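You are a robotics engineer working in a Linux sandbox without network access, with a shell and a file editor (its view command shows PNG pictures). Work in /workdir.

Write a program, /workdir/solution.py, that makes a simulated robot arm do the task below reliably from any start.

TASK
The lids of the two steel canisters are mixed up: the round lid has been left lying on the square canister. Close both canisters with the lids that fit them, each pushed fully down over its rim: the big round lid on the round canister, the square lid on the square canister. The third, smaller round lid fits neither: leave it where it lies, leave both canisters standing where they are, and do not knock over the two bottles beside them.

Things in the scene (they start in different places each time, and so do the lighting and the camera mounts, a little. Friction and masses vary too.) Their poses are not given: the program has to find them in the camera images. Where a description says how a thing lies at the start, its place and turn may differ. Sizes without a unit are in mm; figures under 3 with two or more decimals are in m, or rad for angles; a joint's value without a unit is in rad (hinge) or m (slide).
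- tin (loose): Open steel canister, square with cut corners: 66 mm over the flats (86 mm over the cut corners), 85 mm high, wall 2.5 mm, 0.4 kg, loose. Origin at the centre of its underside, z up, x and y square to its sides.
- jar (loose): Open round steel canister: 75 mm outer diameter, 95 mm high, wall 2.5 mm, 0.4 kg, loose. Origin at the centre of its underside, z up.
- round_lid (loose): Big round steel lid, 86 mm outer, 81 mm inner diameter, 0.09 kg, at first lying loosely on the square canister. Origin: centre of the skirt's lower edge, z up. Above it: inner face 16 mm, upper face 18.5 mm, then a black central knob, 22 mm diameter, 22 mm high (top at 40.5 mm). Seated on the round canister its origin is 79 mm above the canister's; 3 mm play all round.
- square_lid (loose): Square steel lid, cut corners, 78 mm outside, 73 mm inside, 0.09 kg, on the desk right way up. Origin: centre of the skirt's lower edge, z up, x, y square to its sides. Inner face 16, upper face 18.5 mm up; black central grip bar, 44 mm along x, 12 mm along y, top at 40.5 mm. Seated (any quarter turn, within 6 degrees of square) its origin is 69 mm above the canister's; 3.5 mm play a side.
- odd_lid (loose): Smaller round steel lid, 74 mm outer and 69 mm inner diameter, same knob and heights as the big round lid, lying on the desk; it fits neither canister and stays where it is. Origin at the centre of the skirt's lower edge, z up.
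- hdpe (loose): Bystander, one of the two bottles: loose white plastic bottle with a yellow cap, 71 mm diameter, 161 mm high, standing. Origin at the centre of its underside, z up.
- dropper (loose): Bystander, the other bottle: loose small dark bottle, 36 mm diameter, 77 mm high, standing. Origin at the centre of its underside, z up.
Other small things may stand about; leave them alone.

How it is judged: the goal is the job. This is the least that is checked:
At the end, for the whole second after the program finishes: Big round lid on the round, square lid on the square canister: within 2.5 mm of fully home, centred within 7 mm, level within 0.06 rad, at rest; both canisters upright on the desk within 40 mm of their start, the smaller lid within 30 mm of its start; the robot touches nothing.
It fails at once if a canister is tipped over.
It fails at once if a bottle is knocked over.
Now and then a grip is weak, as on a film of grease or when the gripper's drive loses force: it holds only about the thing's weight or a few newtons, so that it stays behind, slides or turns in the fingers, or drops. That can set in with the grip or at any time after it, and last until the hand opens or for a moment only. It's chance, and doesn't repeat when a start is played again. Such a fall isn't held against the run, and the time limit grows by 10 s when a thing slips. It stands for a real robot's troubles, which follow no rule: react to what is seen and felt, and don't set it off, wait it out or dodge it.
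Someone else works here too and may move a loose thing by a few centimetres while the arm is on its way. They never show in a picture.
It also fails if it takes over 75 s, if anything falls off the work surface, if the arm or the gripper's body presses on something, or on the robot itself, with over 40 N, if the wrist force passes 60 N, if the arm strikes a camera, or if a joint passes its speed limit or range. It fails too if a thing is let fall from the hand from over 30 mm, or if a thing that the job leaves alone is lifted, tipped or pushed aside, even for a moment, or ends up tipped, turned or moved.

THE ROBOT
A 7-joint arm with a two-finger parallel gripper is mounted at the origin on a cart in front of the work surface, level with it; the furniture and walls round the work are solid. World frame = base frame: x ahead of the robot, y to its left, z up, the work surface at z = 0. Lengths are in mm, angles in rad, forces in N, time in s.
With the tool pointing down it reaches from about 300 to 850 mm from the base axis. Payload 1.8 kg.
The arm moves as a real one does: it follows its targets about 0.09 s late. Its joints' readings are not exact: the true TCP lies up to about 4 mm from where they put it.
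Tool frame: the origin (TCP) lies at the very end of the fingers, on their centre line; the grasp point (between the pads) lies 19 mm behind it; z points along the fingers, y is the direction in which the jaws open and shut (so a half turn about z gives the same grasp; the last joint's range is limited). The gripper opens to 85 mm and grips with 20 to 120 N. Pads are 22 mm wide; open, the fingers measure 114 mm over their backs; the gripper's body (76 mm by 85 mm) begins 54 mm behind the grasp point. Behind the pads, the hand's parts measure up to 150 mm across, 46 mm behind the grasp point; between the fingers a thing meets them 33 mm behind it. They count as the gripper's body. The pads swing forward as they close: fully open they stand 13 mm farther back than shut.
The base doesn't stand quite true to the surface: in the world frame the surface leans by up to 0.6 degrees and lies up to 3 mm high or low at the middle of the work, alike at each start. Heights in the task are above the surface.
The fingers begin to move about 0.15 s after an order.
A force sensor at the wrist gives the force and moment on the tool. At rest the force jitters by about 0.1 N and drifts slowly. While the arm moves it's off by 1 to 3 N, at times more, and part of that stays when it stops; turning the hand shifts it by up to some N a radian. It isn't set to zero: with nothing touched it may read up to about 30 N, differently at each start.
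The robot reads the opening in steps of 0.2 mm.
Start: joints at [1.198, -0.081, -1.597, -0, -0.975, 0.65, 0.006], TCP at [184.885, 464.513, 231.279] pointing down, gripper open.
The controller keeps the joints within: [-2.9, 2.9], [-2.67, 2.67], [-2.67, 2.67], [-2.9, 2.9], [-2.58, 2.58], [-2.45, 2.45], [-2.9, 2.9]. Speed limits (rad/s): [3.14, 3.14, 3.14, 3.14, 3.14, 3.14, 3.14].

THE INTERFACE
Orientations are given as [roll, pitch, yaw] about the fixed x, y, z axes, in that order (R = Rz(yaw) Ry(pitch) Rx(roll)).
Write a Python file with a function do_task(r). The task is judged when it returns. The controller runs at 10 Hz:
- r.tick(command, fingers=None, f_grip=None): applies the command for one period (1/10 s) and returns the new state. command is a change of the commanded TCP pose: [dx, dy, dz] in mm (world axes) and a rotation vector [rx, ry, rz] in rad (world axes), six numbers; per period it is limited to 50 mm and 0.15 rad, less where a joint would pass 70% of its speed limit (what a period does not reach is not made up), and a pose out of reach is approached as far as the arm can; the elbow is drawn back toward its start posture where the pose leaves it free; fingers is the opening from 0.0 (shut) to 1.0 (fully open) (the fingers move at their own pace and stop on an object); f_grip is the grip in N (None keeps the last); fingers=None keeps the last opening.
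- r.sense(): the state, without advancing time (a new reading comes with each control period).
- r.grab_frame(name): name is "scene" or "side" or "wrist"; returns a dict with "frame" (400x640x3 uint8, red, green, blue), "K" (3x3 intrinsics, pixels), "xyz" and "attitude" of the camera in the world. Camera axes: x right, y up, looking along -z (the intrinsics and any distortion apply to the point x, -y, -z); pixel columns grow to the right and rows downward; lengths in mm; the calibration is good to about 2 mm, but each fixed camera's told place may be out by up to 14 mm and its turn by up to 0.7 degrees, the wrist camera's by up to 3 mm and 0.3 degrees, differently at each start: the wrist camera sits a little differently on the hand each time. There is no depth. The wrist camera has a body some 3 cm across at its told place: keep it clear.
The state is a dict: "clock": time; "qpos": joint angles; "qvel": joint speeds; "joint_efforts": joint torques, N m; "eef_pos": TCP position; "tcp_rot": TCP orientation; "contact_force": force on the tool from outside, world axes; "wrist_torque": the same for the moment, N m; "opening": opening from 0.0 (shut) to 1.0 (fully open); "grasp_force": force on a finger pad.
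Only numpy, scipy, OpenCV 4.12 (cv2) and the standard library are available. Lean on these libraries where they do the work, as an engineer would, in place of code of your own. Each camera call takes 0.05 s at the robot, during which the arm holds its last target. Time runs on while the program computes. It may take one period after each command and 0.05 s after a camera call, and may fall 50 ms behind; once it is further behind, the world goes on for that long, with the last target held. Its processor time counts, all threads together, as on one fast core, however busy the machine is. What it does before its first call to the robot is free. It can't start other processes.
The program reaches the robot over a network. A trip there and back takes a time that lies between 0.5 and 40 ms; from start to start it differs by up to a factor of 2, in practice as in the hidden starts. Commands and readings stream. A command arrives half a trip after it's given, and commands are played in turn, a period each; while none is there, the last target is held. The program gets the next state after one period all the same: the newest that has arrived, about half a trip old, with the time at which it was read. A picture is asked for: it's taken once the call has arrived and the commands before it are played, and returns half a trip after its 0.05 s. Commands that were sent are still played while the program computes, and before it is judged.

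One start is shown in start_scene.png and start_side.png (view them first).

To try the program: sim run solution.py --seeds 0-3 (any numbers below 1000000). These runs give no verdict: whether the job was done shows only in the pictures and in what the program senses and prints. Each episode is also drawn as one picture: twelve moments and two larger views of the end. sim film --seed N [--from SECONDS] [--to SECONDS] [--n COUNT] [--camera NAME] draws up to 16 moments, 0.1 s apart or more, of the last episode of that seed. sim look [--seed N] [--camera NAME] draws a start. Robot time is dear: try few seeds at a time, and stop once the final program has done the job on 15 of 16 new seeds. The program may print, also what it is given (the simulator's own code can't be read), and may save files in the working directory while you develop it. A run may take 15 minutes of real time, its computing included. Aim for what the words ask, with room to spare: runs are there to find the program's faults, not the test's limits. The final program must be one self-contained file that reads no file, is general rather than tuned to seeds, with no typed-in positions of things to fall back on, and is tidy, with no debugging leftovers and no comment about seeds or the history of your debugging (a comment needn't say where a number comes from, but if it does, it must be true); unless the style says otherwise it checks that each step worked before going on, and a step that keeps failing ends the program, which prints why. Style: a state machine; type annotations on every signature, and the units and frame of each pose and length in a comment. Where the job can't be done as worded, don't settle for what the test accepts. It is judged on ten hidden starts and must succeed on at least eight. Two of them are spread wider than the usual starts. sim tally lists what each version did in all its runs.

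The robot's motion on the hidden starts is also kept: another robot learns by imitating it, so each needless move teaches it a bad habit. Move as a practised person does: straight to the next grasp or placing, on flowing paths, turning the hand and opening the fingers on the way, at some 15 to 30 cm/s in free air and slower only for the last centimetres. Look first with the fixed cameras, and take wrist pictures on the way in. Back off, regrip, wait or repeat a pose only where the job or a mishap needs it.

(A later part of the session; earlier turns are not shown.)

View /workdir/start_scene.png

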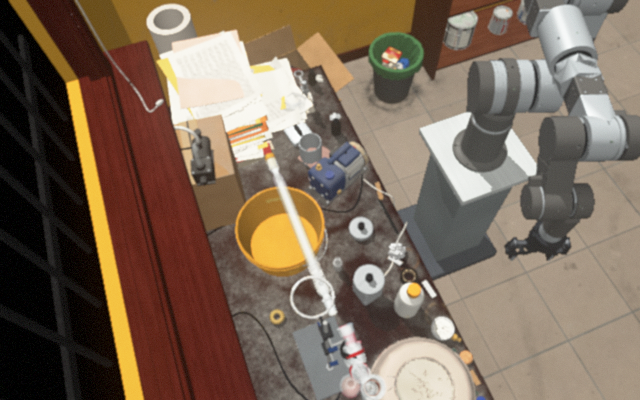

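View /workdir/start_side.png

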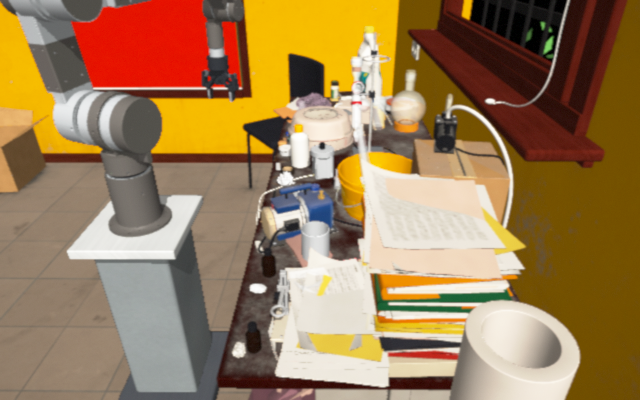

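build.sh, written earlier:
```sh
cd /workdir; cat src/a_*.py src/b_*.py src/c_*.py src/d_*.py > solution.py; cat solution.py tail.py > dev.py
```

```bash
cd /workdir; python3 - <<'E'
def sub(path,pairs):
    s=open(path).read()
    for a,b in pairs:
        assert s.count(a)==1,(path,a,s.count(a))
        s=s.replace(a,b)
    open(path,'w').write(s)
sub('src/a_geometry.py',[("from collections import deque\nfrom dataclasses import dataclass, field","from collections import deque\nfrom copy import copy\nfrom dataclasses import dataclass"),("Any, Callable","Any")])
sub('src/b_vision.py',[('''        self.camera = make_pose(shot["xyz"], shot["attitude"]) @ np.diag([1.0, -1.0, -1.0, 1.0])
        self.to_camera = np.linalg.inv(self.camera)
''','''        self.camera = make_pose(shot["xyz"], shot["attitude"]) @ np.diag([1.0, -1.0, -1.0, 1.0])
        self.to_camera = np.linalg.inv(self.camera)
'''),('''        self.clear = np.zeros(self.log_rgb.shape[:2], np.uint8)
        self.clear[3:-3, 3:-3] = 1
''','''        self.clear = np.pad(np.ones_like(self.tones[3:-3, 3:-3, 0], np.uint8), 3)

    def moved(self, camera: Pose) -> View:
        """The same lens elsewhere, with nothing hidden: for working out what would be in view."""
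        view = copy(self)
        view.camera, view.to_camera = camera, np.linalg.inv(camera)
        view.clear = np.ones_like(self.clear)
        return view
'''),
('''def around(''','''def shows_grip(view: View, shape: Shape, pose: Pose) -> bool:
    """Whether a lid's knob or bar is darker than the face round it, or else hidden."""
    middle = view.project(transform(pose, np.array([[0, 0, GRIP_TOP - 9]])))
    if not shape.grip or not sample(view.clear, middle)[0]:
        return True
    face = np.c_[0.85 * shape.outline.points, np.full(len(shape.outline.points), LID_FACE)]
    tones = sample(view.tones, view.project(transform(pose, face)))[:, 0]
    return grip_brightness(view, shape, pose) < np.percentile(tones, 70) - 0.35


def around(''')])
sub('src/c_motion.py',[('''        inward = -np.r_[(first + last)[:2], 0.0] / np.linalg.norm((first + last)[:2])
''','''        inward = -np.r_[(first + last)[:2], 0.0] / np.linalg.norm((first + last)[:2])
        inward *= min(1.0, np.linalg.norm((last - first)[:2]) / 200)
'''),
('''        self.mount: Pose = np.eye(4)    # wrist camera in the tool frame
        self.read_mount(View(robot.grab_frame("wrist")))
''','''        self.lens = View(robot.grab_frame("wrist"))
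        self.mount: Pose = np.eye(4)    # wrist camera in the tool frame
        self.read_mount(self.lens)
'''),("maxlen=4)","maxlen=6)"),
('''    def hold_at(self, hand: Hand) -> None:
        """Make this nearby pose the target at once, without smoothing."""
        self.references.extend([hand.copy()] * 3)
''','''    def halt(self, shift: Array) -> None:
        """Make the measured position plus this shift (mm, world) the target at once."""
        self.references.extend([np.r_[self.state["eef_pos"] + shift, self.command[3:]]] * 3)
''')])
s=open('src/c_motion.py').read()
s=s[:s.index("    def look(self)")]+'''    def look(self) -> tuple[View, Pose]:
        """A wrist picture with the hand marked as hidden, and the TCP pose at which it was taken."""
        view = View(self.robot.grab_frame("wrist"))
        tcp = view.camera @ np.linalg.inv(self.mount)
        hide_hand(view, tcp, self.opening)
        return view, tcp


def hide_hand(view: View, tcp: Pose, opening: float) -> None:
    """Mark what the fingers, `opening` mm apart, and their links cover in a wrist picture."""
    for side in (-1, 1):
        pad = (side * (opening / 2 - 1), side * (opening / 2 + 10))
        view.hide(transform(tcp, box_points((-12, 11), pad, (-55, 0))), 6)
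    view.hide(transform(tcp, box_points((-20, 13), (-80, 80), (-100, -54))), 7)


def hide_lid(view: View, lid: Shape, pose: Pose) -> None:
    corners = lid.outline.corners
    view.hide(transform(pose, np.vstack([np.c_[corners, np.full(len(corners), z)]
                                         for z in (0.0, LID_FACE)])), 4)


def hide_tube(view: View) -> None:
    """Mark what the glass tube covers; it passes above everything that lies on the desk."""
    x, y, low, high, radius, half_x, half_y, _ = GLASS_TUBE
    tube = box_points((x - half_x, x + half_x), np.linspace(y - half_y, y + half_y, 12), (low, high))
    ahead = tube[transform(view.to_camera, tube)[:, 2] > 40]
    if len(ahead):
        view.hide(ahead, 3)


'''
open('src/c_motion.py','w').write(s)

s=open('src/d_job.py').read()
def rep(a,b,new):
    global s
    i=s.index(a);j=s.index(b,i+1);s=s[:i]+new+s[j:]
rep("    def is_taken(","    def track(",'''    def is_plausible(self, view: View, shape: Shape, pose: Pose) -> bool:
        """False for a fit that lies below the desk or on some other thing, or is a lid with no grip."""
        others = [self.things[s].pose[:2, 3] for s in ((ODD_LID,) if shape.grip else (JAR, TIN, ODD_LID))
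                  if s is not shape and pose[2, 3] < 10]
        if self.white_bottle is not None:
            others.append(self.white_bottle)
        return (pose[2, 3] > -15 and all(np.linalg.norm(pose[:2, 3] - xy) > 35 for xy in others)
                and shows_grip(view, shape, pose))

    def best_fit(self, view: View, shape: Shape, starts: list[Estimate]) -> Estimate | None:
        """The most convincing fit from these priors; one that shows little counts for less."""
        fits = [fit(view, shape, start.pose, start) for start in starts]
        fits = [e for e in fits if e.quality > GOOD_FIT + 0.6 * max(0.0, 0.5 - e.seen)
                and self.is_plausible(view, shape, e.pose)]
        return max(fits, key=lambda e: e.quality + 0.3 * min(e.seen, 0.7), default=None)

''')
s=s.replace('''        elif shape is ROUND_LID and gap(old.pose, self.things[TIN].pose) < 25 < gap(new.pose, old.pose):
            self.things[TIN].pose[:2, 3] = new.pose[:2, 3]
''','''        if shape is ROUND_LID and self.tin_covered:
            self.things[TIN].pose[:2, 3] = new.pose[:2, 3]
''').replace('''        self.white_bottle_checked = False
''','''        self.tin_covered = True     # the square canister is known only by the round lid on it
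        self.white_bottle_checked = False
''')
s=s[:s.index("# The job\n")]+'''# The job
# ---------------------------------------------------------------------------------------------

PAIRS = ((ROUND_LID, JAR), (SQUARE_LID, TIN))   # in this order: the round lid covers the square canister
TIME_LIMIT = 72.0       # s
MAX_TRIES = 4           # for each thing, of each kind of mishap
TIP_GAP = 4.5           # between the fingertips and a lid's upper face (mm)
JAW_PLAY = 26.0         # opening beyond the width of the knob or bar (mm)
HOVER = 7.0             # skirt above the rim where the descent by feel begins (mm)
PRESS_FORCE = 5.0       # on a lid that bears on its canister (N)
BUMP_FORCE = 14.0       # a sudden force that stops a move (N)
PICTURE_LAG = 2 * PERIOD    # a picture shows the hand about this far behind the newest target (s)
FREE = Straight(UP, 0.0, 60.0)      # a route's start in free air


class State(Enum):
    REACH = auto()      # to the lid
    GRASP = auto()
    CARRY = auto()      # to just above the canister's rim
    SEAT = auto()       # down over the rim, by feel
    RELEASE = auto()
    WITHDRAW = auto()
    FIND = auto()       # take a fresh look at a thing after a mishap
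    DONE = auto()


class GiveUp(Exception):
    """A step keeps failing."""


class Mishap(Exception):
    """A step went wrong; the job goes on by finding this thing again."""

    def __init__(self, shape: Shape, what: str) -> None:
        super().__init__(f"the {shape.name} {what}")
        self.shape = shape


@dataclass
class Option:
    """One way to hold the hand relative to a thing."""
    offset: Pose        # for a grasp the TCP in the lid's frame; for a placing the lid in the canister's
    width: float        # of the knob or bar between the jaws (mm)
    cost: float = 0.0


def grasp_options(lid: Shape) -> list[Option]:
    """Grasps of the knob or bar: any turn that suits it, upright or leaning about the jaws' axis."""
    options = []
    turns = np.arange(4) * np.pi / 2 if lid.period else np.arange(16) * np.pi / 8
    leans = (0.0, 0.17, -0.17, 0.3, -0.3, 0.42, -0.42, 0.54, -0.54) if lid.period else (0.0, 0.3, -0.3)
    for turn in turns:
        width = 2 * float((lid.grip.points @ [-np.sin(turn), np.cos(turn)]).max())
        for lean in leans:
            # The pads reach 7 mm beyond the point at which they meet the middle of the knob or bar.
            height = LID_FACE + TIP_GAP + 10 * abs(np.sin(lean)) + 7 * np.cos(lean)
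            offset = make_pose((0, 0, height), (np.pi, lean, turn)) @ make_pose((0, 0, 7))
            options.append(Option(offset, width, 70 * abs(lean) + (20 if width > 30 else 0)))
    return options


def seat_options(canister: Shape, width: float) -> list[Option]:
    """The turns in which a lid fits, its skirt HOVER above the rim."""
    turns = np.arange(4) * np.pi / 2 if canister.period else np.arange(24) * np.pi / 12
    return [Option(make_pose((0, 0, canister.top + HOVER), (0, 0, turn)), width) for turn in turns]


class Job:
    """The state machine. A state's method does its step, checks it and returns the next state."""

    def __init__(self, robot: Any) -> None:
        scene, side = (View(robot.grab_frame(name)) for name in ("scene", "side"))
        self.bench = Bench(scene, side)
        self.arm = Arm(robot)
        self.todo = list(PAIRS)
        self.in_hand: Pose | None = None    # the held lid in the tool frame
        self.width = 0.0                    # of the knob or bar being gripped (mm)
        self.grip_faltered = False          # since the held lid was last measured
        self.exit = FREE                    # how the next route has to leave
        self.unchecked: tuple[Shape, Shape] | None = None   # a lid let go but not yet seen in place
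        self.missing = ROUND_LID            # what FIND looks for

    @property
    def lid(self) -> Shape:
        return self.todo[0][0]

    @property
    def canister(self) -> Shape:
        return self.todo[0][1]

    @property
    def holding(self) -> bool:
        return self.in_hand is not None

    def run(self) -> None:
        steps = {State.REACH: self.reach, State.GRASP: self.grasp, State.CARRY: self.carry,
                 State.SEAT: self.seat, State.RELEASE: self.release, State.WITHDRAW: self.withdraw,
                 State.FIND: self.find}
        mishaps: Counter[str] = Counter()
        state = State.REACH
        while state is not State.DONE:
            if self.arm.state["clock"] > TIME_LIMIT:
                raise GiveUp("out of time")
            try:
                state = steps[state]()
            except Mishap as mishap:
                print(f"{self.arm.state['clock']:.1f} s: {mishap}.")
                mishaps[str(mishap)] += 1
                if mishaps[str(mishap)] >= MAX_TRIES:
                    raise GiveUp(f"{mishap} {MAX_TRIES} times") from None
                self.missing, state = mishap.shape, State.FIND

    # -- States ---------------------------------------------------------------------------------

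    def reach(self) -> State:
        """Go to the lid, opening the jaws and turning the hand on the way."""
        self.travel(self.lid)
        return State.GRASP

    def grasp(self) -> State:
        """Close the jaws, and check that the knob or bar is between them."""
        arm = self.arm
        arm.jaws = 0.0
        for count in range(15):
            before = arm.opening
            arm.step()
            if count >= 3 and (arm.state["grasp_force"] > GRIP_FORCE / 2 or abs(before - arm.opening) < 0.5):
                break
        if abs(arm.opening - self.width) > 5.0:
            self.let_go()
            raise Mishap(self.lid, "was not caught")
        self.width = arm.opening
        self.exit = Straight(backward(arm.command), 22.0, 60.0)
        view = arm.look()[0]
        arm.read_mount(view)
        self.in_hand = np.linalg.inv(arm.tcp) @ self.bench.things[self.lid].pose
        self.measure_held_lid(view, arm.tcp)
        self.bench.tin_covered = False
        return State.CARRY

    def carry(self) -> State:
        """Lift the lid and bring it over its canister."""
        self.travel(self.canister)
        return State.SEAT

    def seat(self) -> State:
        """Lower the lid until it bears on the canister, and check how deep it went."""
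        arm = self.arm
        rim = self.bench.things[self.canister].pose[2, 3] + self.canister.top    # mm, world
        unloaded = np.median(arm.forces, axis=0)[2]
        waits = 0
        while True:
            skirt = (arm.tcp @ self.in_hand)[2, 3] - rim    # lid's lower edge above the rim (mm)
            if arm.state["contact_force"][2] - unloaded > PRESS_FORCE:
                break
            if arm.reference[2] < rim - 14:
                self.exit = Straight(UP, 35.0, 60.0)
                raise Mishap(self.canister, "was not felt under the lid")
            # A joint that reverses sticks for a moment: the skirt enters only once the hand is on line.
            astray = np.linalg.norm(arm.state["eef_pos"][:2] - arm.command[:2]) > 1.3
            waiting = astray and skirt > 1 and waits < 5
            waits += waiting
            drop = 0.0 if waiting else 3.5 if skirt > 12 - LID_DEPTH else 2.0
            arm.step(arm.reference - np.r_[drop * UP, 0, 0, 0])
            self.feel_grip()
            if self.grip_faltered:
                self.wrist_view()
        arm.halt(-1.5 * UP)
        if skirt > 9 - LID_DEPTH:
            self.exit = Straight(UP, 25.0, 60.0)
            raise Mishap(self.canister, "did not take the lid")
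        return State.RELEASE

    def release(self) -> State:
        """Open the jaws."""
        lid = self.bench.things[self.lid]
        lid.estimate = loose_prior(self.lid, self.arm.tcp @ self.in_hand, 3.0, 0.02)
        self.let_go()
        self.unchecked = self.todo.pop(0)
        return State.REACH if self.todo else State.WITHDRAW

    def withdraw(self) -> State:
        """Lift the hand clear of the last lid, and check that lid."""
        start = self.arm.reference
        for distance in (8, 20, 36, 52, 66, 75, 75, 75):    # mm
            self.arm.step(start + np.r_[self.exit.direction * distance, 0, 0, 0])
        self.exit = FREE
        self.check_last_lid()
        return State.DONE

    def find(self) -> State:
        """Look for the missing thing from above: near where it was last, then along the desk."""
        shape = self.missing
        thing = self.bench.things[shape]
        for lookout in self.lookouts(shape):
            self.move_to(lookout)
            view, tcp = self.wrist_view()
            if shape.grip or not self.bench.track(view, tcp, shape):
                found = self.bench.search(view, shape)
                if found is None:
                    continue
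                found.covariance += spread(2, 2, 0.01, 0)
                thing.estimate, thing.seen_from = found, tcp
            if shape.grip and self.is_home(shape, self.canister):
                self.todo.pop(0)
            return State.CARRY if self.holding else State.REACH if self.todo else State.DONE
        raise GiveUp(f"the {shape.name} is nowhere to be seen right way up")

    # -- Travelling -----------------------------------------------------------------------------

    def travel(self, target: Shape) -> None:
        """Move to a grasp or a placing, correcting the route from wrist pictures on the way."""
        arm = self.arm
        start, leave = arm.reference, self.exit
        option, route = self.plan(target, leave, leave.direction)
        looks = self.look_times(target, route)
        time, correction, wanted = 0.0, np.zeros(6), np.zeros(6)
        misses, confirmed = 0, False
        self.exit = FREE
        while time < route.times[-1]:
            if not looks and not confirmed or misses > (1 if looks else 0):
                raise Mishap(target, "was not seen on the way in")
            remainder = wanted - correction
            correction += remainder / max(1.0, np.linalg.norm(remainder / np.repeat([10, 0.04], 3)))
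            if route.left_at(time + PERIOD) > 25 or np.allclose(correction, wanted):
                time += PERIOD
            self.guarded_step(route.at(time) + correction, target)
            away = np.linalg.norm(arm.command[:3] - start[:3])
            if not self.holding and away >= 2 * leave.length:
                arm.jaws = self.width + JAW_PLAY
            if self.unchecked and away > 65:
                self.check_last_lid()
                continue
            if looks and time >= looks[0]:
                looks.pop(0)
                seen = self.observe(target)
                misses, confirmed = (0, True) if seen else (misses + 1, confirmed)
            elif self.grip_faltered:
                self.wrist_view()
            else:
                continue
            wanted = self.goal(target, option, route.goal[5]) - route.goal
            if np.linalg.norm(wanted[:3]) > 14 or np.linalg.norm(wanted[3:]) > 0.15:
                motion = arm.references[-1][:3] - arm.references[-2][:3]
                speed = float(np.linalg.norm(motion)) + 1e-6
                option, route = self.plan(target, Straight(UP, 0.0, max(speed / PERIOD, 60.0)),
                                          motion / speed, option)
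                looks = [later for later in self.look_times(target, route) if later > 2.5 * PERIOD]
                time, correction, wanted = 0.0, np.zeros(6), np.zeros(6)

    def guarded_step(self, reference: Hand, target: Shape) -> None:
        """One period of a move, watching the grip and the wrist force."""
        arm = self.arm
        usual = np.median(arm.forces, axis=0)
        arm.step(reference)
        self.feel_grip()
        push = arm.state["contact_force"] - usual
        if np.linalg.norm(push) > BUMP_FORCE and len(arm.forces) == arm.forces.maxlen:
            arm.halt(4 * push / np.linalg.norm(push))
            arm.forces.clear()
            arm.step()
            self.exit = Straight(UP if self.holding else backward(arm.command), 30.0, 60.0)
            raise Mishap(target, "was not reached without a bump")

    def goal(self, target: Shape, option: Option, yaw: float) -> Hand:
        """The Hand for this option, its yaw near `yaw`."""
        pose = self.bench.things[target].pose
        if target.grip:
            return hand_near((pose if tilt_of(pose) > 0.06 else level(pose)) @ option.offset, yaw)
        return hand_near(level(pose) @ option.offset @ np.linalg.inv(self.in_hand), yaw)

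    def spheres(self) -> Array:
        """The hand (mm, tool frame), with the held lid or else open for the next grip."""
        camera = self.arm.mount[:3, 3]
        if not self.holding:
            return hand_spheres(self.width + JAW_PLAY, camera)
        return np.vstack([hand_spheres(self.width, camera), lid_spheres(self.lid, self.in_hand)])

    def choose(self, target: Shape, start: Hand, current: Option | None) -> tuple[Option, Hand]:
        """The grasp or placing that best combines room round the hand, little turning and a view."""
        options = GRASPS[target] if target.grip else seat_options(target, self.width)
        pose = self.bench.things[target].pose
        hands = np.array([self.goal(target, option, bearing(pose[:3, 3])) for option in options])
        axes = Rotation.from_euler("xyz", hands[:, 3:]).as_matrix()
        ways = -axes[:, :, 2] if target.grip else np.tile(UP, (len(hands), 1))
        depths = np.array([0, 30, 60, 95, 130] if target.grip else [-HOVER - LID_DEPTH, 15, 50])
        approaches = hands[:, None] + depths[:, None] * np.pad(ways, ((0, 0), (0, 3)))[:, None]
        beneath = [s for s in (JAR, TIN) if gap(self.bench.things[s].pose, pose) < 45]
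        blocks = self.bench.obstacles(self.lid, *beneath)
        widths = np.array([option.width for option in options]).round()
        room = np.zeros(len(options))
        for width in np.unique(widths):
            spheres = hand_spheres(width + JAW_PLAY, self.arm.mount[:3, 3])
            room[widths == width] = clearance(approaches[widths == width], spheres, blocks).min(1)
        way = pose[:2, 3] - start[:2]
        # The camera sits on the hand's x side: ahead of the fingers it sees the target longest.
        leading = axes[:, :2, 0] @ way / max(np.linalg.norm(way), 150.0)
        off_centre = np.abs(hands[:, 5] - np.arctan2(hands[:, 1], hands[:, 0]))
        cost = np.array([option.cost for option in options])
        if current is not None:
            cost -= [12 * np.allclose(option.offset, current.offset) for option in options]
        cost += 2 * np.maximum(MARGIN - room, 0) + 10 * np.maximum(10 - room, 0)
        cost += 8 * (hands[:, 5] - start[5]) ** 2 + 3 * off_centre ** 2 + 1e4 * (off_centre > WRIST_RANGE)
        cost += (20 if target.grip else 60) * np.maximum(-leading, 0) - (0 if target.grip else 14) * leading
        self.room = room[cost.argmin()]
        return options[cost.argmin()], hands[cost.argmin()]

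    def plan(self, target: Shape, leave: Straight, heading: Array,
             current: Option | None = None) -> tuple[Option, Route]:
        start = self.arm.reference
        option, goal = self.choose(target, start, current)
        self.width = option.width
        arrive = Straight(backward(goal), 26.0, 45.0) if target.grip else Straight(UP, 18.0, 40.0)
        return option, Route(start, leave, goal, arrive, heading, self.spheres(),
                             self.bench.obstacles(self.lid))

    def move_to(self, goal: Hand) -> None:
        """Move to a pose in free air and stop there."""
        leave, self.exit = self.exit, FREE
        route = Route(self.arm.reference, leave, goal, Straight(-UP, 0.0, 60.0), leave.direction,
                      self.spheres(), self.bench.obstacles(self.lid))
        for time in np.arange(PERIOD, route.times[-1] + 3 * PERIOD, PERIOD):
            self.guarded_step(route.at(time), self.missing)

    def lookouts(self, shape: Shape) -> list[Hand]:
        """Hands from which the wrist camera sees a thing's last place, and then the whole desk."""
        here, place = self.arm.reference, self.bench.things[shape].pose[:3, 3]
        angles = here[3:] if self.holding else np.array([np.pi, 0.0, here[5]])
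        camera = make_pose((0, 0, 0), angles)[:2, :3] @ self.arm.mount[:3, 3]
        near = np.array([[*(place[:2] - share * camera - [pull, 0]), place[2] + shape.top + rise, *angles]
                         for rise in (100, 150, 200, 260) for pull in (0, 70, 130) for share in (0.3, 0.9)])
        near = near[np.argsort(np.linalg.norm(near[:, :3] - here[:3], axis=1))]
        near = near[(clearance(near, self.spheres(), self.bench.obstacles(self.lid)) > 15)
                    & (np.hypot(near[:, 0], near[:, 1]) > 330)
                    & (np.abs(angles[2] - np.arctan2(near[:, 1], near[:, 0])) < WRIST_RANGE)]
        first = next(([hand] for hand in near if self.share_in_view(shape, hand) > 0.8), [])
        stops = sorted((280.0, 40.0, -180.0), key=lambda y: abs(y - place[1]))
        return first + [np.array([500.0, y, 290.0, *angles[:2], 0.0]) for y in stops]

    # -- Seeing and feeling ---------------------------------------------------------------------

    def share_in_view(self, shape: Shape, hand: Hand) -> float:
        """How much of a thing's edges the wrist camera would see with the hand there."""
        tcp = hand_pose(hand)
        view = self.arm.lens.moved(tcp @ self.arm.mount)
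        hide_hand(view, tcp, self.width + (0 if self.holding else JAW_PLAY))
        hide_tube(view)
        if self.holding:
            hide_lid(view, self.lid, tcp @ self.in_hand)
        return trace(view, shape, self.bench.things[shape].pose).seen

    def look_times(self, target: Shape, route: Route) -> list[float]:
        """When to take pictures: as the target first shows well, as it last does, and in between."""
        times = [time for time in np.arange(PERIOD, route.times[-1], PERIOD)
                 if 55 < route.left_at(time - PICTURE_LAG) < 290]
        shares = np.array([self.share_in_view(target, route.at(time - PICTURE_LAG)) for time in times])
        good = [time - 1e-6 for time, share in zip(times, shares) if share >= max(min(0.5, shares.max()), 0.3)]
        if len(good) < 4:
            return good[-1:]
        return [good[0], good[len(good) // 2], good[-1]] if len(good) > 6 else [good[0], good[-1]]

    def wrist_view(self) -> tuple[View, Pose]:
        """A wrist picture and its TCP pose; a held lid is measured in it, then marked as hiding."""
        view, tcp = self.arm.look()
        if self.holding:
            self.measure_held_lid(view, tcp)
            hide_lid(view, self.lid, tcp @ self.in_hand)
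        hide_tube(view)
        return view, tcp

    def observe(self, target: Shape) -> bool:
        """Take a picture on the way in; False if it does not show the target."""
        view, tcp = self.wrist_view()
        bench = self.bench
        seen = bench.track(view, tcp, target)
        bench.check_white_bottle(view)
        tin = bench.things[TIN]
        if (target is not TIN and not bench.tin_covered and tin.seen_from is None
                and trace(view, TIN, tin.pose).seen > 0.8):
            bench.track(view, tcp, TIN)
        return seen

    def measure_held_lid(self, view: View, tcp: Pose) -> None:
        """Update the lid's pose in the hand; it can slide along the pads and swing between them."""
        self.grip_faltered = False
        to_world = np.kron(np.eye(2), tcp[:3, :3])
        fits = []
        for slide, swing in ((0, 0), (10, 0), (4, 0.2), (4, -0.2)):     # mm, rad; tool frame
            start = tcp @ make_pose((0, 0, slide), (0, swing, 0)) @ self.in_hand
            doubt = np.square([3, 2, 6, 0.005, 0.1 if fits else 0.02, 0.03 if self.lid.period else 0.001])
            prior = Estimate(start, to_world @ np.diag(doubt) @ to_world.T)
            fits.append(fit(view, self.lid, start, prior, (10.0, 6.0, 3.0, 2.0)))
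            if fits[0].quality > 0.6:
                break
        best = max(fits, key=lambda e: e.quality + 0.1 * (e is fits[0]))
        self.held_fit = best
        if best.quality > GOOD_FIT:
            self.in_hand = np.linalg.inv(tcp) @ best.pose

    def feel_grip(self) -> None:
        """Notice a grip that falters, and one that has lost its lid."""
        if not self.holding:
            return
        arm = self.arm
        if arm.opening < self.width - 5.0:
            self.bench.things[self.lid].pose[:3, 3] = [*arm.tcp[:2, 3], self.support_height()]
            self.let_go()
            self.exit = Straight(backward(arm.command), 10.0, 60.0)
            raise Mishap(self.lid, "slipped out of the hand")
        before, now = arm.grip_forces
        self.grip_faltered |= abs(now - before) > GRIP_FORCE / 3 and now > before

    def support_height(self) -> float:
        """Height (mm, world) of what lies under the hand: a canister's rim, or else the desk."""
        return max([shape.top for shape in (JAR, TIN)
                    if gap(self.bench.things[shape].pose, self.arm.tcp) < 45], default=0.0)

    def let_go(self) -> None:
        """Open the jaws until they are clear of the knob or bar."""
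        arm = self.arm
        arm.jaws = self.width + JAW_PLAY
        self.in_hand, self.grip_faltered = None, False
        for _ in range(10):
            arm.step()
            if arm.opening > self.width + 6:
                break
        self.exit = Straight(backward(arm.command), 24.0, 80.0)

    def is_home(self, shape: Shape, below: Shape) -> bool:
        """Whether the lid, as last seen, sits level, centred and low on its canister."""
        lid, canister = self.bench.things[shape].pose, self.bench.things[below].pose
        proud = lid[2, 3] - canister[2, 3] - (below.top - LID_DEPTH)
        return abs(proud) < 6 and tilt_of(lid) < 0.09 and gap(lid, canister) < 9

    def check_last_lid(self) -> None:
        """Look at the lid just let go; if it is not home, it is next again."""
        (shape, below), self.unchecked = self.unchecked, None
        lid = self.bench.things[shape]
        view, lid.seen_from = self.wrist_view()
        lid.estimate = fit(view, shape, lid.pose, loose_prior(shape, lid.pose, 6.0, 0.1), (10.0, 6.0, 3.0, 2.0))
        if lid.estimate.quality < GOOD_FIT or not self.is_home(shape, below):
            self.todo.insert(0, (shape, below))
            raise Mishap(shape, "was not seen home")


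def do_task(r: Any) -> None:
    try:
        Job(r).run()
        print("Both canisters are closed.")
    except GiveUp as reason:
        print(f"Giving up: {reason}.")
'''
s=s.replace('''def seat_options(''','''GRASPS = {lid: grasp_options(lid) for lid, _ in PAIRS}


def seat_options(''')
rep("    def search(","# ------------",'''    def search(self, view: View, shape: Shape) -> Estimate | None:
        """Look for a thing anywhere in a picture; a lid may lie tilted, and on top of something."""
        area = np.clip(around(view.camera[:2, 3], 300.0), *WORK_AREA)
        if not shape.grip:
            return self.best_fit(view, shape, [loose_prior(shape, pose, 3.5, 0.008)
                                               for pose in candidates(view, shape, area, 0.0, 6)])
        return self.best_fit(view, shape, [loose_prior(shape, pose, 15.0, 0.15)
                                           for z in (0.0, 25.0, 72.0, 90.0, 125.0)
                                           for pose in candidates(view, shape, area, z, 4)])


''')
open('src/d_job.py','w').write(s)
sub('src/a_geometry.py',[("import deque","import Counter, deque")])
sub('src/c_motion.py',[('''        self.jaws = STROKE''','''        self.grip_forces: deque[float] = deque([0.0, 0.0], maxlen=2)
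        self.jaws = STROKE'''),('''        self.forces.append(self.state["contact_force"])
''','''        self.forces.append(self.state["contact_force"])
        self.grip_forces.append(self.state["grasp_force"])
''')])
s=open('tail.py').read()
rep("def _he","def _se",'''def _he(s,v,view,tcp):
    e=s.held_fit; _say('  f%d held'%(len(LOG['frames'])-1),_p(np.diag([1,-1,-1,1])@s.in_hand),'q%.2f seen%.2f'%(e.quality,e.seen))
    LOG['frames'][-1]['draw'].append((s.lid.name,e.pose.copy(),e.quality>.5))
def _ho(s,v,l,c):
    e=s.bench.things[l].estimate
    _say('  f%d home'%(len(LOG['frames'])-1),l.name,v,_p(e.pose),'rel',(e.pose[:3,3]-s.bench.things[c].pose[:3,3]-[0,0,c.top-16]).round(1),'q%.2f seen%.2f'%(e.quality,e.seen)); LOG['frames'][-1]['draw'].append((l.name,e.pose.copy(),v))
''')
s=s.replace("'lid_is_home'","'is_home'").replace("view,sh,area","view,sh").replace("s.spheres(o.width)","s.spheres()").replace("def do_task(r):","_dt=do_task\n_mi=Mishap.__init__\ndef _m(s,a,b): _mi(s,a,b); _say('MISHAP',str(s))\nMishap.__init__=_m\ndef do_task(r):").replace("Job(RR).run()","_dt(RR)")
open('tail.py','w').write(s)
E
sh build.sh; sim run dev.py --seeds 1-4 | tee log.txt; for f in $(grep -o 'data/r_.*pkl' log.txt); do echo == $f; python3 show.py $f; done
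```

```text
seed 1: ran (20.33 s, 0.27 s of it while the program computed)
  peaks (forces smoothed over 0.04 s; joint_speed as a share of its limit): {'wrist_N': 19.75, 'joint_speed': 0.25}
  printed:
    13.3 s: the square canister was not seen on the way in.
    Both canisters are closed.
    /workdir/data/r_226957969.pkl
seed 2: ran (33.07 s, 0.53 s of it while the program computed)
  peaks (forces smoothed over 0.04 s; joint_speed as a share of its limit): {'wrist_N': 18.25, 'joint_speed': 0.32}; upsets: ['square_lid was moved 19 mm at 7.2 s']
  printed:
    7.9 s: the round canister did not take the lid.
    8.1 s: the round canister was not reached without a bump.
    12.8 s: the round lid was not seen home.
    23.1 s: the square lid was not seen home.
    26.3 s: the square canister was not seen on the way in.
    Both canisters are closed.
    /workdir/data/r_226958019.pkl
seed 3: ran (23.0 s, 0.22 s of it while the program computed)
  peaks (forces smoothed over 0.04 s; joint_speed as a share of its limit): {'wrist_N': 16.74, 'joint_speed': 0.69}; upsets: ['square_lid was moved 25 mm at 2.3 s']
  printed:
    12.4 s: the square canister was not seen on the way in.
    Both canisters are closed.
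    /workdir/data/r_226957924.pkl
seed 4: ran (21.54 s, 0.47 s of it while the program computed)
  peaks (forces smoothed over 0.04 s; joint_speed as a share of its limit): {'wrist_N': 14.54, 'joint_speed': 0.62}
  printed:
    9.5 s: the round lid was not seen home.
    Both canisters are closed.
    /workdir/data/r_226958422.pkl
seed 1 drawn, picture: /workdir/pics/film_48_1.png
seed 2 drawn, picture: /workdir/pics/film_48_2.png
seed 3 drawn, picture: /workdir/pics/film_48_3.png
seed 4 drawn, picture: /workdir/pics/film_48_4.png
4 run
== data/r_226957969.pkl
0.00 plan round lid [ 531.8  -219.81  108.06    3.14    0.      0.4 ] w22 room 57 len 824 T 3.6 top 255 minclear 32
2.80   f3 track round lid True [ 519.8 -238.3   83.7] rpy[-0.9 -0.4  0.3] q0.79 seen0.59 sd [0.4 1.7 2.2] tcp [427. -16. 200.]
2.80 plan round lid [ 519.83 -238.27  106.69    3.14    0.      0.4 ] w22 room 44 len 242 T 1.4 top 194 minclear 34
3.38   f4 track round lid True [ 517.8 -237.9   82.5] rpy[-0.6 -0.4  0.3] q0.78 seen0.85 sd [0.2 0.7 0.9] tcp [ 481. -141.  185.]
3.86   f5 track round lid True [ 516.5 -237.2   82.5] rpy[-0.5 -0.4  0.3] q0.86 seen0.87 sd [0.2 0.2 0.6] tcp [ 511. -221.  163.]
4.44 REACH -> GRASP tcp [ 517.  -237.   116.5] err [0.4 0.2 7.1] open 47.8
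4.84   f6 held [ -0.3   1.  -23.2] rpy[ -0.4  -0.4 -22.5] q0.74 seen0.61
4.84 GRASP -> CARRY tcp [ 517.3 -237.4  106.2] err [ 0.7 -0.2  0.7] open 20.2
4.84 plan round canister [612.78 288.52 125.21   3.15   0.     0.14] w20 room 25 len 685 T 3.1 top 216 minclear 18
6.72   f7 held [ -0.3   1.  -23.1] rpy[ -0.4  -0.4 -22.5] q0.93 seen0.60
6.72   f7 track round canister True [613.3 300.3  -6.5] rpy[-0.2 -0.3  0.4] q0.88 seen0.79 sd [0.3 0.5 0.7] tcp [527.  96. 218.]
7.21   f8 held [ -0.2   0.9 -23.2] rpy[ -0.4  -0.4 -22.5] q0.81 seen0.60
7.21   f8 track round canister True [614.1 299.2  -7.1] rpy[-0.3 -0.3  0.5] q0.95 seen1.00 sd [0.4 0.3 0.6] tcp [569. 210. 212.]
7.59   f9 held [ -0.3   1.  -23.2] rpy[ -0.4  -0.4 -22.5] q0.84 seen0.60
7.59   f9 track round canister True [614.5 298.3  -7.1] rpy[-0.3 -0.5  0.4] q0.91 seen0.59 sd [0.3 0.4 1.1] tcp [603. 272. 197.]
8.38 CARRY -> SEAT tcp [615.2 297.  125. ] err [ 0.2 -0.2  5.1] open 20.2
9.18 SEAT -> RELEASE tcp [614.9 297.2  98.3] err [-0.1 -0.   3.2] open 20.2
9.47 RELEASE -> REACH tcp [614.8 297.   95.7] err [-0.1 -0.2 -1.1] open 35.9
9.47 plan square lid [ 644.04 -162.57   25.94    3.14   -0.3    -0.89] w12 room -3 len 668 T 3.0 top 223 minclear 17
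9.97   f10 home round lid True [615.8 298.6  74.5] rpy[ -0.7  -0.1 -14.6] rel [1.3 0.3 2.6] q0.96 seen0.92
11.26   f11 track square lid True [ 647.5 -158.7   -1.5] rpy[  0.1   0.1 127. ] q0.98 seen1.00 sd [0.2 0.4 1.2] tcp [567. -28. 217.]
11.26   f11 track square canister True [ 520.7 -236.5   -0.1] rpy[-0.3 -0.2 24.7] q0.79 seen1.00 sd [0.4 0.8 0.8] tcp [567. -28. 217.]
11.74   f12 track square lid True [ 647.  -158.5   -1.7] rpy[  0.1   0.1 127.2] q0.98 seen0.98 sd [0.2 0.3 1.1] tcp [ 613. -108.  179.]
12.22   f13 track square lid True [ 646.5 -158.2   -1.4] rpy[  0.1   0.1 127.2] q0.97 seen0.80 sd [0.2 0.2 0.7] tcp [ 637. -141.   94.]
12.81 REACH -> GRASP tcp [ 644.9 -156.9   35.8] err [-1.9  1.8  6.3] open 38.0
13.21   f14 held [ -8.1   1.7 -22.5] rpy[  0.  -17.1 179.9] q0.99 seen0.48
13.21 GRASP -> CARRY tcp [ 646.4 -159.7   23.1] err [-1.4  0.2 -1.4] open 10.8
13.21 plan square canister [ 519.61 -238.26  115.74    3.14   -0.3    -1.14] w11 room 60 len 503 T 2.4 top 296 minclear -0
13.21 MISHAP the square canister was not seen on the way in
15.19   f15 held [ -8.1   1.7 -22.8] rpy[  0.  -17.1 180. ] q0.83 seen0.49
15.19   f15 track square canister True [ 514.6 -236.6   -0.8] rpy[-0.3 -0.2 28.6] q0.94 seen0.77 sd [0.5 0.4 0.9] tcp [ 423. -232.  185.]
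15.19 FIND -> CARRY tcp [ 423.5 -231.9  185.5] err [ 1.4 -0.5  0.7] open 10.8
15.19 plan square canister [ 513.63 -238.29  115.33    3.14   -0.3    -1.07] w11 room 60 len 173 T 1.3 top 212 minclear 40
15.38   f16 held [ -8.2   1.7 -22.9] rpy[ -0.  -17.3 180. ] q0.85 seen0.49
15.38   f16 track square canister True [ 514.7 -236.6   -0.9] rpy[-0.3 -0.2 28.5] q0.95 seen0.78 sd [0.4 0.4 0.6] tcp [ 422. -231.  185.]
15.96   f17 held [ -8.1   1.6 -22.9] rpy[  -0.   -17.2 -179.9] q0.91 seen0.49
15.96   f17 track square canister True [ 514.9 -237.    -0.9] rpy[-0.3 -0.2 28.6] q0.98 seen0.55 sd [0.5 0.5 1.1] tcp [ 467. -235.  196.]
16.74 CARRY -> SEAT tcp [ 513.9 -238.9  127.5] err [-0.  -0.2  7.9] open 10.8
17.84 SEAT -> RELEASE tcp [ 515.7 -239.5   91.2] err [ 1.7 -0.8  4.9] open 10.8
18.14 RELEASE -> WITHDRAW tcp [ 517.  -239.9   89.8] err [ 1.3 -0.4  0.1] open 26.5
18.94   f18 home square lid True [ 515.5 -238.2   66.4] rpy[  0.2   0.4 119.4] rel [ 0.6 -1.2 -1.7] q0.99 seen0.81
18.94 WITHDRAW -> DONE tcp [ 506.8 -221.3  159.1] err [ 1.7 -1.3 -2.3] open 36.7
== data/r_226958019.pkl
0.00 plan round lid [608.1  352.98 110.98   3.14  -0.3    0.78] w22 room 28 len 500 T 2.4 top 255 minclear 31
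1.53   f3 track round lid True [615.3 326.6  81.6] rpy[-0.4 -1.1 -0.1] q0.77 seen0.76 sd [1.1 0.6 1.2] tcp [377. 404. 226.]
1.53 plan round lid [616.77 328.09 107.57   3.14  -0.3    0.78] w22 room 18 len 254 T 1.4 top 211 minclear 33
2.23   f4 track round lid True [613.2 326.1  80.9] rpy[-0.5 -1.4 -0.1] q0.91 seen0.98 sd [0.4 0.3 0.7] tcp [524. 346. 184.]
2.72   f5 track round lid True [611.9 326.2  79.8] rpy[-0.5 -1.5 -0.1] q0.96 seen0.80 sd [0.2 0.2 0.5] tcp [596. 320. 152.]
3.22 REACH -> GRASP tcp [612.7 324.1 120.7] err [ 0.5 -2.4  9.7] open 47.8
3.62   f6 held [-10.4  -1.7 -25.1] rpy[-12.9  10.8 -46. ] q0.98 seen0.49
3.62 GRASP -> CARRY tcp [614.4 327.8 106.6] err [1.  0.1 0.9] open 20.0
3.62 plan round canister [ 501.79 -260.48  129.08    3.17   -0.29   -0.27] w20 room 29 len 730 T 3.3 top 255 minclear 29
5.92   f7 held [-10.5  -1.8 -25.3] rpy[-12.9  10.7 -46. ] q0.75 seen0.49
5.92   f7 track round canister True [ 489.1 -277.6   -3.9] rpy[-0.  -0.2  0.2] q0.85 seen0.66 sd [0.6 1.1 1.3] tcp [ 521. -144.  251.]
5.92 plan round canister [ 492.15 -277.23  125.39    3.17   -0.29   -0.27] w20 room 24 len 215 T 1.3 top 267 minclear 76
7.31 CARRY -> SEAT tcp [ 492.3 -277.2  137.1] err [0.1 0.  7.3] open 20.0
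7.91 MISHAP the round canister did not take the lid
8.11 MISHAP the round canister was not reached without a bump
9.41   f8 held [-10.6  -1.4 -24.7] rpy[-12.8  10.7 -46. ] q0.87 seen0.49
9.41   f8 track round canister True [ 488.9 -274.6   -7.2] rpy[-0.4 -0.2  0.2] q0.88 seen1.00 sd [0.4 0.5 0.6] tcp [ 394. -288.  191.]
9.41 FIND -> CARRY tcp [ 394.9 -288.1  190.7] err [ 1.7 -0.9 -0.4] open 20.0
9.41 plan round canister [ 491.93 -275.56  121.57    3.17   -0.29   -0.53] w20 room 29 len 180 T 1.3 top 219 minclear 35
9.60   f9 held [-10.6  -1.4 -24.8] rpy[-12.8  10.7 -46. ] q0.86 seen0.49
9.60   f9 track round canister True [ 488.8 -274.8   -7.3] rpy[-0.5 -0.1  0.2] q0.88 seen1.00 sd [0.3 0.4 0.5] tcp [ 393. -287.  191.]
10.19   f10 held [-10.7  -1.5 -24.9] rpy[-12.7  10.6 -45.9] q0.85 seen0.49
10.19   f10 track round canister True [ 489.  -274.8   -7.5] rpy[-0.5 -0.1  0.2] q0.94 seen0.59 sd [0.4 0.5 1. ] tcp [ 437. -280.  202.]
10.99 CARRY -> SEAT tcp [ 491.3 -275.7  135.1] err [-0.8 -0.1  8.5] open 20.0
11.79 SEAT -> RELEASE tcp [ 492.8 -276.3  103. ] err [ 0.6 -0.7  4.6] open 20.0
12.09 RELEASE -> REACH tcp [ 491.9 -275.7   99.2] err [-0.9  0.6 -2.3] open 34.4
12.09 plan square lid [ 591.73 -172.85   24.69    3.14   -0.17    0.31] w12 room 12 len 253 T 1.5 top 149 minclear 18
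12.19   f11 track square lid True [ 597.4 -190.4   -4.4] rpy[-0.1  0.  18.1] q0.84 seen1.00 sd [0.3 0.3 0.8] tcp [ 493. -276.  100.]
12.19 plan square lid [ 598.54 -190.06   20.29    3.14   -0.17    0.32] w12 room 18 len 239 T 1.4 top 143 minclear 12
12.79   f12 home round lid False [ 488.3 -274.2   77.5] rpy[ -7.3  -0.7 -74.7] rel [-0.7  0.6  6.1] q0.69 seen0.50
12.79 MISHAP the round lid was not seen home
14.18   f13 search round lid ('[ 489.3 -275.1   74.8] rpy[-1.1  0.9 -0. ]', 0.88, 1.0)
14.18   f13 home round lid True [ 489.3 -275.1   74.8] rpy[-1.1  0.9 -0. ] rel [ 0.3 -0.4  3.3] q0.88 seen1.00
14.18 FIND -> REACH tcp [ 468.  -280.5  195.2] err [ 0.4 -0.  -0.9] open 38.0
14.18 plan square lid [ 599.38 -189.79   21.55    3.14   -0.3     0.32] w12 room 29 len 298 T 1.7 top 222 minclear 52
14.62   f14 track square lid True [ 597.9 -192.5   -4.1] rpy[-0.  -0.  18.1] q0.89 seen0.97 sd [0.3 0.3 1.1] tcp [ 469. -280.  208.]
15.22   f15 track square lid True [ 598.9 -193.1   -3.2] rpy[-0.   0.  17.9] q0.92 seen1.00 sd [0.3 0.2 1.1] tcp [ 544. -220.  178.]
15.82   f16 track square lid True [ 598.4 -193.3   -3.7] rpy[-0.1 -0.  17.9] q0.97 seen0.77 sd [0.2 0.2 0.7] tcp [ 587. -196.   78.]
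16.32 REACH -> GRASP tcp [ 596.2 -194.8   35.3] err [-2.6 -1.7  7.7] open 38.0
16.72   f17 held [ -7.5  -1.6 -22.1] rpy[-0.1 17.1 -0.3] q0.98 seen0.49
16.72 GRASP -> CARRY tcp [ 599.6 -192.3   21.2] err [-0.8  0.3 -1.1] open 10.9
16.72 plan square canister [612.54 327.81 115.36   3.14  -0.3    0.01] w11 room 26 len 812 T 3.6 top 298 minclear 19
19.21   f18 held [ -7.5  -1.7 -22.2] rpy[-0.1 16.9  0. ] q0.90 seen0.49
19.21   f18 track square canister True [611.  327.9  -1.5] rpy[-0.   0.  22.7] q0.99 seen0.58 sd [0.7 0.9 2. ] tcp [601. 241. 296.]
19.21 plan square canister [610.95 329.68 113.89   3.14  -0.3    0.39] w11 room 22 len 273 T 1.5 top 322 minclear 21
20.80 CARRY -> SEAT tcp [611.  329.8 126. ] err [0.  0.1 7.7] open 10.9
22.00 SEAT -> RELEASE tcp [613.1 331.3  88.4] err [2.1 1.7 5.5] open 10.9
22.30 RELEASE -> WITHDRAW tcp [614.3 333.6  87.6] err [1.2 2.3 0.7] open 25.4
23.10 MISHAP the square lid was not seen home
24.09   f20 search square lid ('[616.5 318.2  64.7] rpy[-0.6 -0.2 23.7]', 0.98, 1.0)
24.09   f20 home square lid False [616.5 318.2  64.7] rpy[-0.6 -0.2 23.7] rel [ 5.5 -9.6 -2.8] q0.98 seen1.00
24.09 FIND -> REACH tcp [564.8 283.8 182. ] err [ 0.7  1.4 -0.9] open 36.9
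24.09 plan square lid [618.39 319.06  90.66   3.14  -0.3    0.41] w12 room 30 len 137 T 1.1 top 188 minclear 35
24.49   f21 track square lid True [616.5 318.2  64.7] rpy[-0.5 -0.2 23.7] q0.98 seen1.00 sd [0.3 0.3 0.6] tcp [564. 283. 183.]
24.89   f22 track square lid True [617.3 318.6  65.2] rpy[-0.6  0.1 23.7] q0.98 seen1.00 sd [0.3 0.2 0.6] tcp [583. 299. 185.]
25.28   f23 track square lid True [616.8 318.4  64.3] rpy[-0.5 -0.1 23.8] q0.99 seen0.82 sd [0.2 0.2 0.6] tcp [602. 312. 143.]
25.77 REACH -> GRASP tcp [613.6 316.7 103.1] err [-3.5 -1.9  7.5] open 38.0
26.18   f24 held [ -8.8  -1.  -23.2] rpy[-0.5 17.2 -0.3] q0.99 seen0.49
26.18 GRASP -> CARRY tcp [618.1 319.2  89.6] err [-0.5  0.  -0.6] open 10.8
26.18 plan square canister [612.08 329.21 115.28   3.15  -0.3    0.4 ] w11 room 18 len 74 T 0.8 top 137 minclear 4
26.18 MISHAP the square canister was not seen on the way in
27.57   f25 held [ -8.7  -1.1 -23.3] rpy[-0.5 17.2 -0.2] q0.99 seen0.48
27.57   f25 track square canister True [614.8 318.1  -2.9] rpy[-0.9  0.  23.2] q0.97 seen0.89 sd [0.6 0.4 0.7] tcp [527. 300. 178.]
27.57 FIND -> CARRY tcp [528.  300.1 178.4] err [-1.3 -1.2 -5.1] open 10.8
27.57 plan square canister [615.77 319.57 113.96   3.15  -0.3    0.4 ] w11 room 25 len 158 T 1.2 top 208 minclear 21
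27.77   f26 held [ -8.8  -1.1 -23.3] rpy[-0.5 17.2 -0.2] q0.98 seen0.48
27.77   f26 track square canister True [614.8 317.9  -2.8] rpy[-1.   0.1 23.2] q0.97 seen0.88 sd [0.6 0.3 0.5] tcp [529. 301. 182.]
28.27   f27 held [ -9.   -1.1 -23.2] rpy[-0.5 17.3 -0.1] q0.94 seen0.48
28.27   f27 track square canister True [615.2 317.7  -3. ] rpy[-1.   0.1 23.1] q0.99 seen0.48 sd [0.6 0.4 0.8] tcp [554. 307. 199.]
29.16 CARRY -> SEAT tcp [618.4 320.4 124.7] err [2.  1.3 8.8] open 10.8
30.46 SEAT -> RELEASE tcp [618.1 320.1  89.7] err [1.6 0.9 4.8] open 10.8
30.76 RELEASE -> WITHDRAW tcp [618.8 321.9  88.3] err [0.7 1.8 0.1] open 25.4
31.56   f28 home square lid True [618.9 313.9  64.8] rpy[-0.4  0.1 23.9] rel [ 3.7 -3.7 -1.3] q0.99 seen0.79
31.56 WITHDRAW -> DONE tcp [600.8 310.5 157.5] err [ 3.  -0.2 -2.3] open 36.7
== data/r_226957924.pkl
0.00 plan round lid [ 504.57 -297.4   108.      3.14    0.      0.39] w22 room 13 len 882 T 3.8 top 255 minclear 41
2.93   f3 track round lid True [ 498.9 -303.    84.3] rpy[-0.9 -0.5 -0.2] q0.73 seen0.60 sd [0.4 1.6 2.2] tcp [412. -84. 197.]
3.42   f4 track round lid True [ 497.2 -302.6   83.3] rpy[-0.7 -0.4 -0.2] q0.59 seen1.00 sd [0.3 0.7 1. ] tcp [ 450. -191.  182.]
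3.90   f5 track round lid True [ 496.1 -301.8   83.2] rpy[-0.5 -0.4 -0.2] q0.63 seen0.86 sd [0.3 0.3 0.9] tcp [ 484. -274.  158.]
4.47 REACH -> GRASP tcp [ 498.5 -302.7  120.8] err [ 2.4 -0.9  9.7] open 47.8
4.88   f6 held [ -0.8  -0.9 -23.8] rpy[ -0.4  -0.3 -22.5] q0.55 seen0.61
4.88 GRASP -> CARRY tcp [ 497. -302.  107.] err [ 0.9 -0.2  0.7] open 20.2
4.88 plan round canister [529.95 215.07 125.88   3.15   0.     0.91] w20 room 51 len 662 T 3.0 top 252 minclear 24
6.65   f7 held [ -0.5  -1.1 -23. ] rpy[ -0.4  -0.4 -22.5] q0.70 seen0.61
6.65   f7 track round canister True [529.1 216.1  -5.9] rpy[-0.3 -0.3 -0.2] q0.82 seen0.80 sd [0.4 0.5 1. ] tcp [519.  32. 237.]
7.12   f8 held [ -0.4  -1.  -22.7] rpy[ -0.3  -0.5 -22.5] q0.86 seen0.61
7.12   f8 track round canister True [530.1 215.4  -7.6] rpy[-0.3 -0.3 -0.2] q0.94 seen1.00 sd [0.5 0.5 0.8] tcp [523. 143. 245.]
7.50   f9 held [ -0.5  -1.  -22.7] rpy[ -0.4  -0.4 -22.5] q0.80 seen0.61
7.50   f9 track round canister True [530.9 214.9  -7.2] rpy[-0.3 -0.5 -0.2] q0.86 seen0.52 sd [0.4 0.3 1.4] tcp [531. 202. 208.]
8.28 CARRY -> SEAT tcp [530.6 215.5 124.3] err [-0.  -0.3  4.4] open 20.2
9.07 SEAT -> RELEASE tcp [531.3 216.1  98.9] err [0.7 0.2 4.3] open 20.2
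9.38 RELEASE -> REACH tcp [529.7 215.4  95.2] err [-1.6 -0.7 -2.1] open 37.1
9.38 plan square lid [540.75  86.64  23.03   3.14   0.    -0.2 ] w12 room 13 len 269 T 1.7 top 151 minclear 22
9.97   f10 track square lid True [528.6 111.9  -1.6] rpy[  0.   0. 171.] q0.59 seen0.65 sd [0.3 0.7 1.4] tcp [536. 193. 150.]
9.97 plan square lid [529.2  115.45  26.54   3.14  -0.54   1.41] w44 room 8 len 217 T 1.5 top 167 minclear 18
10.15   f11 home round lid True [530.4 215.   74.7] rpy[ 0.4  1.2 29.7] rel [-0.5  0.1  2.9] q0.88 seen0.92
10.73   f12 track square lid True [527.4 111.3  -2.7] rpy[  0.1   0.  171.1] q0.97 seen0.99 sd [0.2 0.2 0.9] tcp [527. 109. 147.]
11.32   f13 track square lid True [526.7 111.9  -4. ] rpy[  0.2   0.  171.3] q0.97 seen0.90 sd [0.2 0.2 0.6] tcp [521.  88.  76.]
11.90 REACH -> GRASP tcp [527.9 112.7  33.5] err [ 0.8 -1.3  7.1] open 69.9
12.30   f14 held [-19.2  -1.2 -23.1] rpy[30.9 -0.3 90.3] q0.98 seen0.46
12.30 GRASP -> CARRY tcp [528.7 117.   26.4] err [1.5 1.5 2.3] open 42.3
12.30 plan square canister [ 500.66 -300.56  121.66    3.14   -0.54   -0.01] w42 room 9 len 590 T 2.8 top 214 minclear -2
12.30 MISHAP the square canister was not seen on the way in
14.78   f15 held [-19.5  -1.3 -24.4] rpy[30.8 -0.3 90.4] q0.85 seen0.44
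14.78   f15 track square canister False [ 496.1 -301.8    0. ] rpy[0. 0. 0.] q0.00 seen0.00 sd [15.  15.   3.5] tcp [ 500. -178.  290.]
14.78   f15 search square canister None
16.57   f16 held [-19.3  -1.5 -23.7] rpy[30.8 -0.3 90.6] q0.98 seen0.44
16.57   f16 track square canister True [ 499.8 -307.    -1.6] rpy[-0.3  0.1  1.4] q0.77 seen0.41 sd [0.8 2.4 3. ] tcp [502.  42. 292.]
16.57 FIND -> CARRY tcp [501.7  41.7 291.3] err [1.7 1.7 1.3] open 42.3
16.57 plan square canister [ 504.21 -305.45  120.7     3.14   -0.54    0.01] w42 room 5 len 428 T 2.2 top 310 minclear 30
17.64   f17 held [-19.2  -1.6 -23.5] rpy[30.9 -0.3 90.6] q0.90 seen0.44
17.64   f17 track square canister True [ 496.8 -304.6    0.6] rpy[-0.5  0.   1.9] q0.56 seen0.52 sd [0.7 1.5 2.3] tcp [ 502. -123.  258.]
18.92 CARRY -> SEAT tcp [ 502.1 -301.5  136.6] err [1.  1.5 9.3] open 42.3
20.52 SEAT -> RELEASE tcp [ 501.5 -301.5   97.5] err [0.4 1.5 3.9] open 42.3
20.82 RELEASE -> WITHDRAW tcp [ 501.4 -301.1   95.5] err [-0.1  0.4 -0.5] open 59.0
21.62   f18 home square lid True [ 498.1 -303.5   65.4] rpy[-1.2 -0.6 90.5] rel [ 1.3  1.1 -4.2] q0.83 seen0.95
21.62 WITHDRAW -> DONE tcp [ 464.8 -300.   158.1] err [ 1.8  2.4 -2.2] open 68.2
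== data/r_226958422.pkl
0.00 plan round lid [564.06 390.12 108.03   3.14   0.     1.18] w22 room 43 len 458 T 2.3 top 255 minclear 29
1.61   f3 track round lid True [580.8 392.   78.7] rpy[-0.2 -0.7 -0. ] q0.83 seen0.76 sd [1.  0.6 1.3] tcp [352. 429. 223.]
1.61 plan round lid [580.79 392.   101.7    3.14   0.     1.18] w22 room 26 len 241 T 1.4 top 212 minclear 29
2.20   f4 track round lid True [580.  390.   77.3] rpy[-0.5 -0.6 -0. ] q0.84 seen1.00 sd [0.4 0.3 0.7] tcp [484. 408. 191.]
2.69   f5 track round lid True [579.  389.1  77.3] rpy[-0.6 -0.6 -0. ] q0.90 seen0.89 sd [0.2 0.2 0.5] tcp [565. 392. 157.]
3.29 REACH -> GRASP tcp [579.2 389.7 111.6] err [0.2 0.6 7.7] open 48.0
3.69   f6 held [ -0.4  -1.1 -23.1] rpy[ -0.7  -0.5 -67.5] q0.77 seen0.61
3.69 GRASP -> CARRY tcp [579.7 389.7 101.1] err [0.6 0.5 0.9] open 20.2
3.69 plan round canister [ 551.02 -198.06  125.09    3.15   -0.01   -0.14] w20 room 21 len 685 T 3.1 top 208 minclear 23
4.29   f7 held [  0.8  -0.9 -29.5] rpy[  0.   -0.7 -67.5] q0.90 seen0.63
5.68   f8 held [  0.9  -0.9 -29.6] rpy[  0.4  -0.8 -67.5] q0.87 seen0.63
5.68   f8 track round canister True [ 544.1 -203.4   -4.9] rpy[-0.1 -0.5 -0.4] q0.79 seen0.75 sd [0.6 1.5 1.2] tcp [561.  16. 205.]
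6.28   f9 held [  0.8  -0.9 -29.6] rpy[  0.5  -0.8 -67.5] q0.85 seen0.63
6.28   f9 track round canister True [ 541.8 -203.    -6.8] rpy[-0.1 -0.6 -0.4] q0.81 seen0.59 sd [0.6 1.  1.5] tcp [ 545. -123.  209.]
7.27 CARRY -> SEAT tcp [ 541.6 -201.8  131.7] err [0.2 0.5 5.1] open 19.8
8.17 SEAT -> RELEASE tcp [ 541.5 -202.4  103.5] err [ 0.1 -0.   3.6] open 19.8
8.47 RELEASE -> REACH tcp [ 540.7 -202.1  100.5] err [-0.8  0.3 -1.4] open 34.4
8.47 plan square lid [ 656.8  -167.18   28.13    3.14   -0.54    0.4 ] w44 room -8 len 216 T 1.4 top 149 minclear 0
8.57   f10 track square lid True [ 647.3 -169.2   -4.6] rpy[ -0.    0.  111.9] q0.99 seen0.89 sd [0.2 0.2 0.6] tcp [ 542. -203.  101.]
9.17   f11 track square lid True [ 648.  -169.8   -5.1] rpy[ -0.1   0.  111.9] q0.99 seen1.00 sd [0.2 0.2 0.7] tcp [ 564. -197.  133.]
9.47 MISHAP the round lid was not seen home
10.96   f13 search round lid ('[ 541.1 -203.7   71.8] rpy[-1.3  0.8 -0. ]', 0.95, 1.0)
10.96   f13 home round lid True [ 541.1 -203.7   71.8] rpy[-1.3  0.8 -0. ] rel [-0.6 -0.7 -0.4] q0.95 seen1.00
10.96 FIND -> REACH tcp [ 525.6 -215.2  191.2] err [ 0.8  1.2 -1.2] open 69.9
10.96 plan square lid [ 650.7  -168.7    22.02    3.14   -0.42    0.38] w44 room -7 len 220 T 1.4 top 193 minclear -1
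11.26   f14 track square lid True [ 647.5 -169.4   -5.3] rpy[ -0.2   0.  111.9] q0.98 seen0.85 sd [0.3 0.2 1.2] tcp [ 525. -216.  192.]
11.85   f15 track square lid True [ 648.1 -169.7   -5.3] rpy[ -0.3   0.1 111.9] q0.99 seen1.00 sd [0.2 0.2 0.8] tcp [ 573. -199.  139.]
12.35   f16 track square lid True [ 648.5 -169.6   -4.4] rpy[ -0.3   0.1 111.9] q0.99 seen0.93 sd [0.2 0.2 0.6] tcp [ 624. -180.   72.]
12.95 REACH -> GRASP tcp [ 647.3 -169.9   29.2] err [-2.9 -1.   4.3] open 69.9
13.35   f17 held [-12.9  -1.3 -22.9] rpy[24.   0.  89.8] q0.99 seen0.48
13.35 GRASP -> CARRY tcp [ 652.1 -169.    23.4] err [ 0.9 -0.4  0.7] open 42.6
13.35 plan square canister [577.64 391.59 118.19   3.14  -0.42   1.57] w43 room 21 len 906 T 3.9 top 308 minclear 4
16.14   f18 held [-12.9  -1.6 -23.3] rpy[24.  0. 90.] q0.88 seen0.47
16.14   f18 track square canister True [580.5 389.2  -2.8] rpy[ -0.   -0.  -18.5] q0.97 seen0.48 sd [0.7 1.  2.4] tcp [574. 295. 306.]
16.14 plan square canister [579.78 391.9  115.78   3.14  -0.42   1.25] w43 room 33 len 278 T 1.5 top 330 minclear 38
17.83 CARRY -> SEAT tcp [579.9 391.4 122.2] err [ 0.1 -0.5  4.8] open 42.6
19.03 SEAT -> RELEASE tcp [581.4 392.9  89.4] err [1.7 1.  4.6] open 42.6
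19.33 RELEASE -> WITHDRAW tcp [579.  392.2  84. ] err [-2.4 -0.7 -3.8] open 56.9
20.13   f19 home square lid True [583.5 389.5  62. ] rpy[  0.4   1.  161.4] rel [ 3.   0.3 -4.3] q0.99 seen0.93
20.13 WITHDRAW -> DONE tcp [573.4 366.1 154. ] err [ 1.6  2.1 -2.3] open 68.6
```

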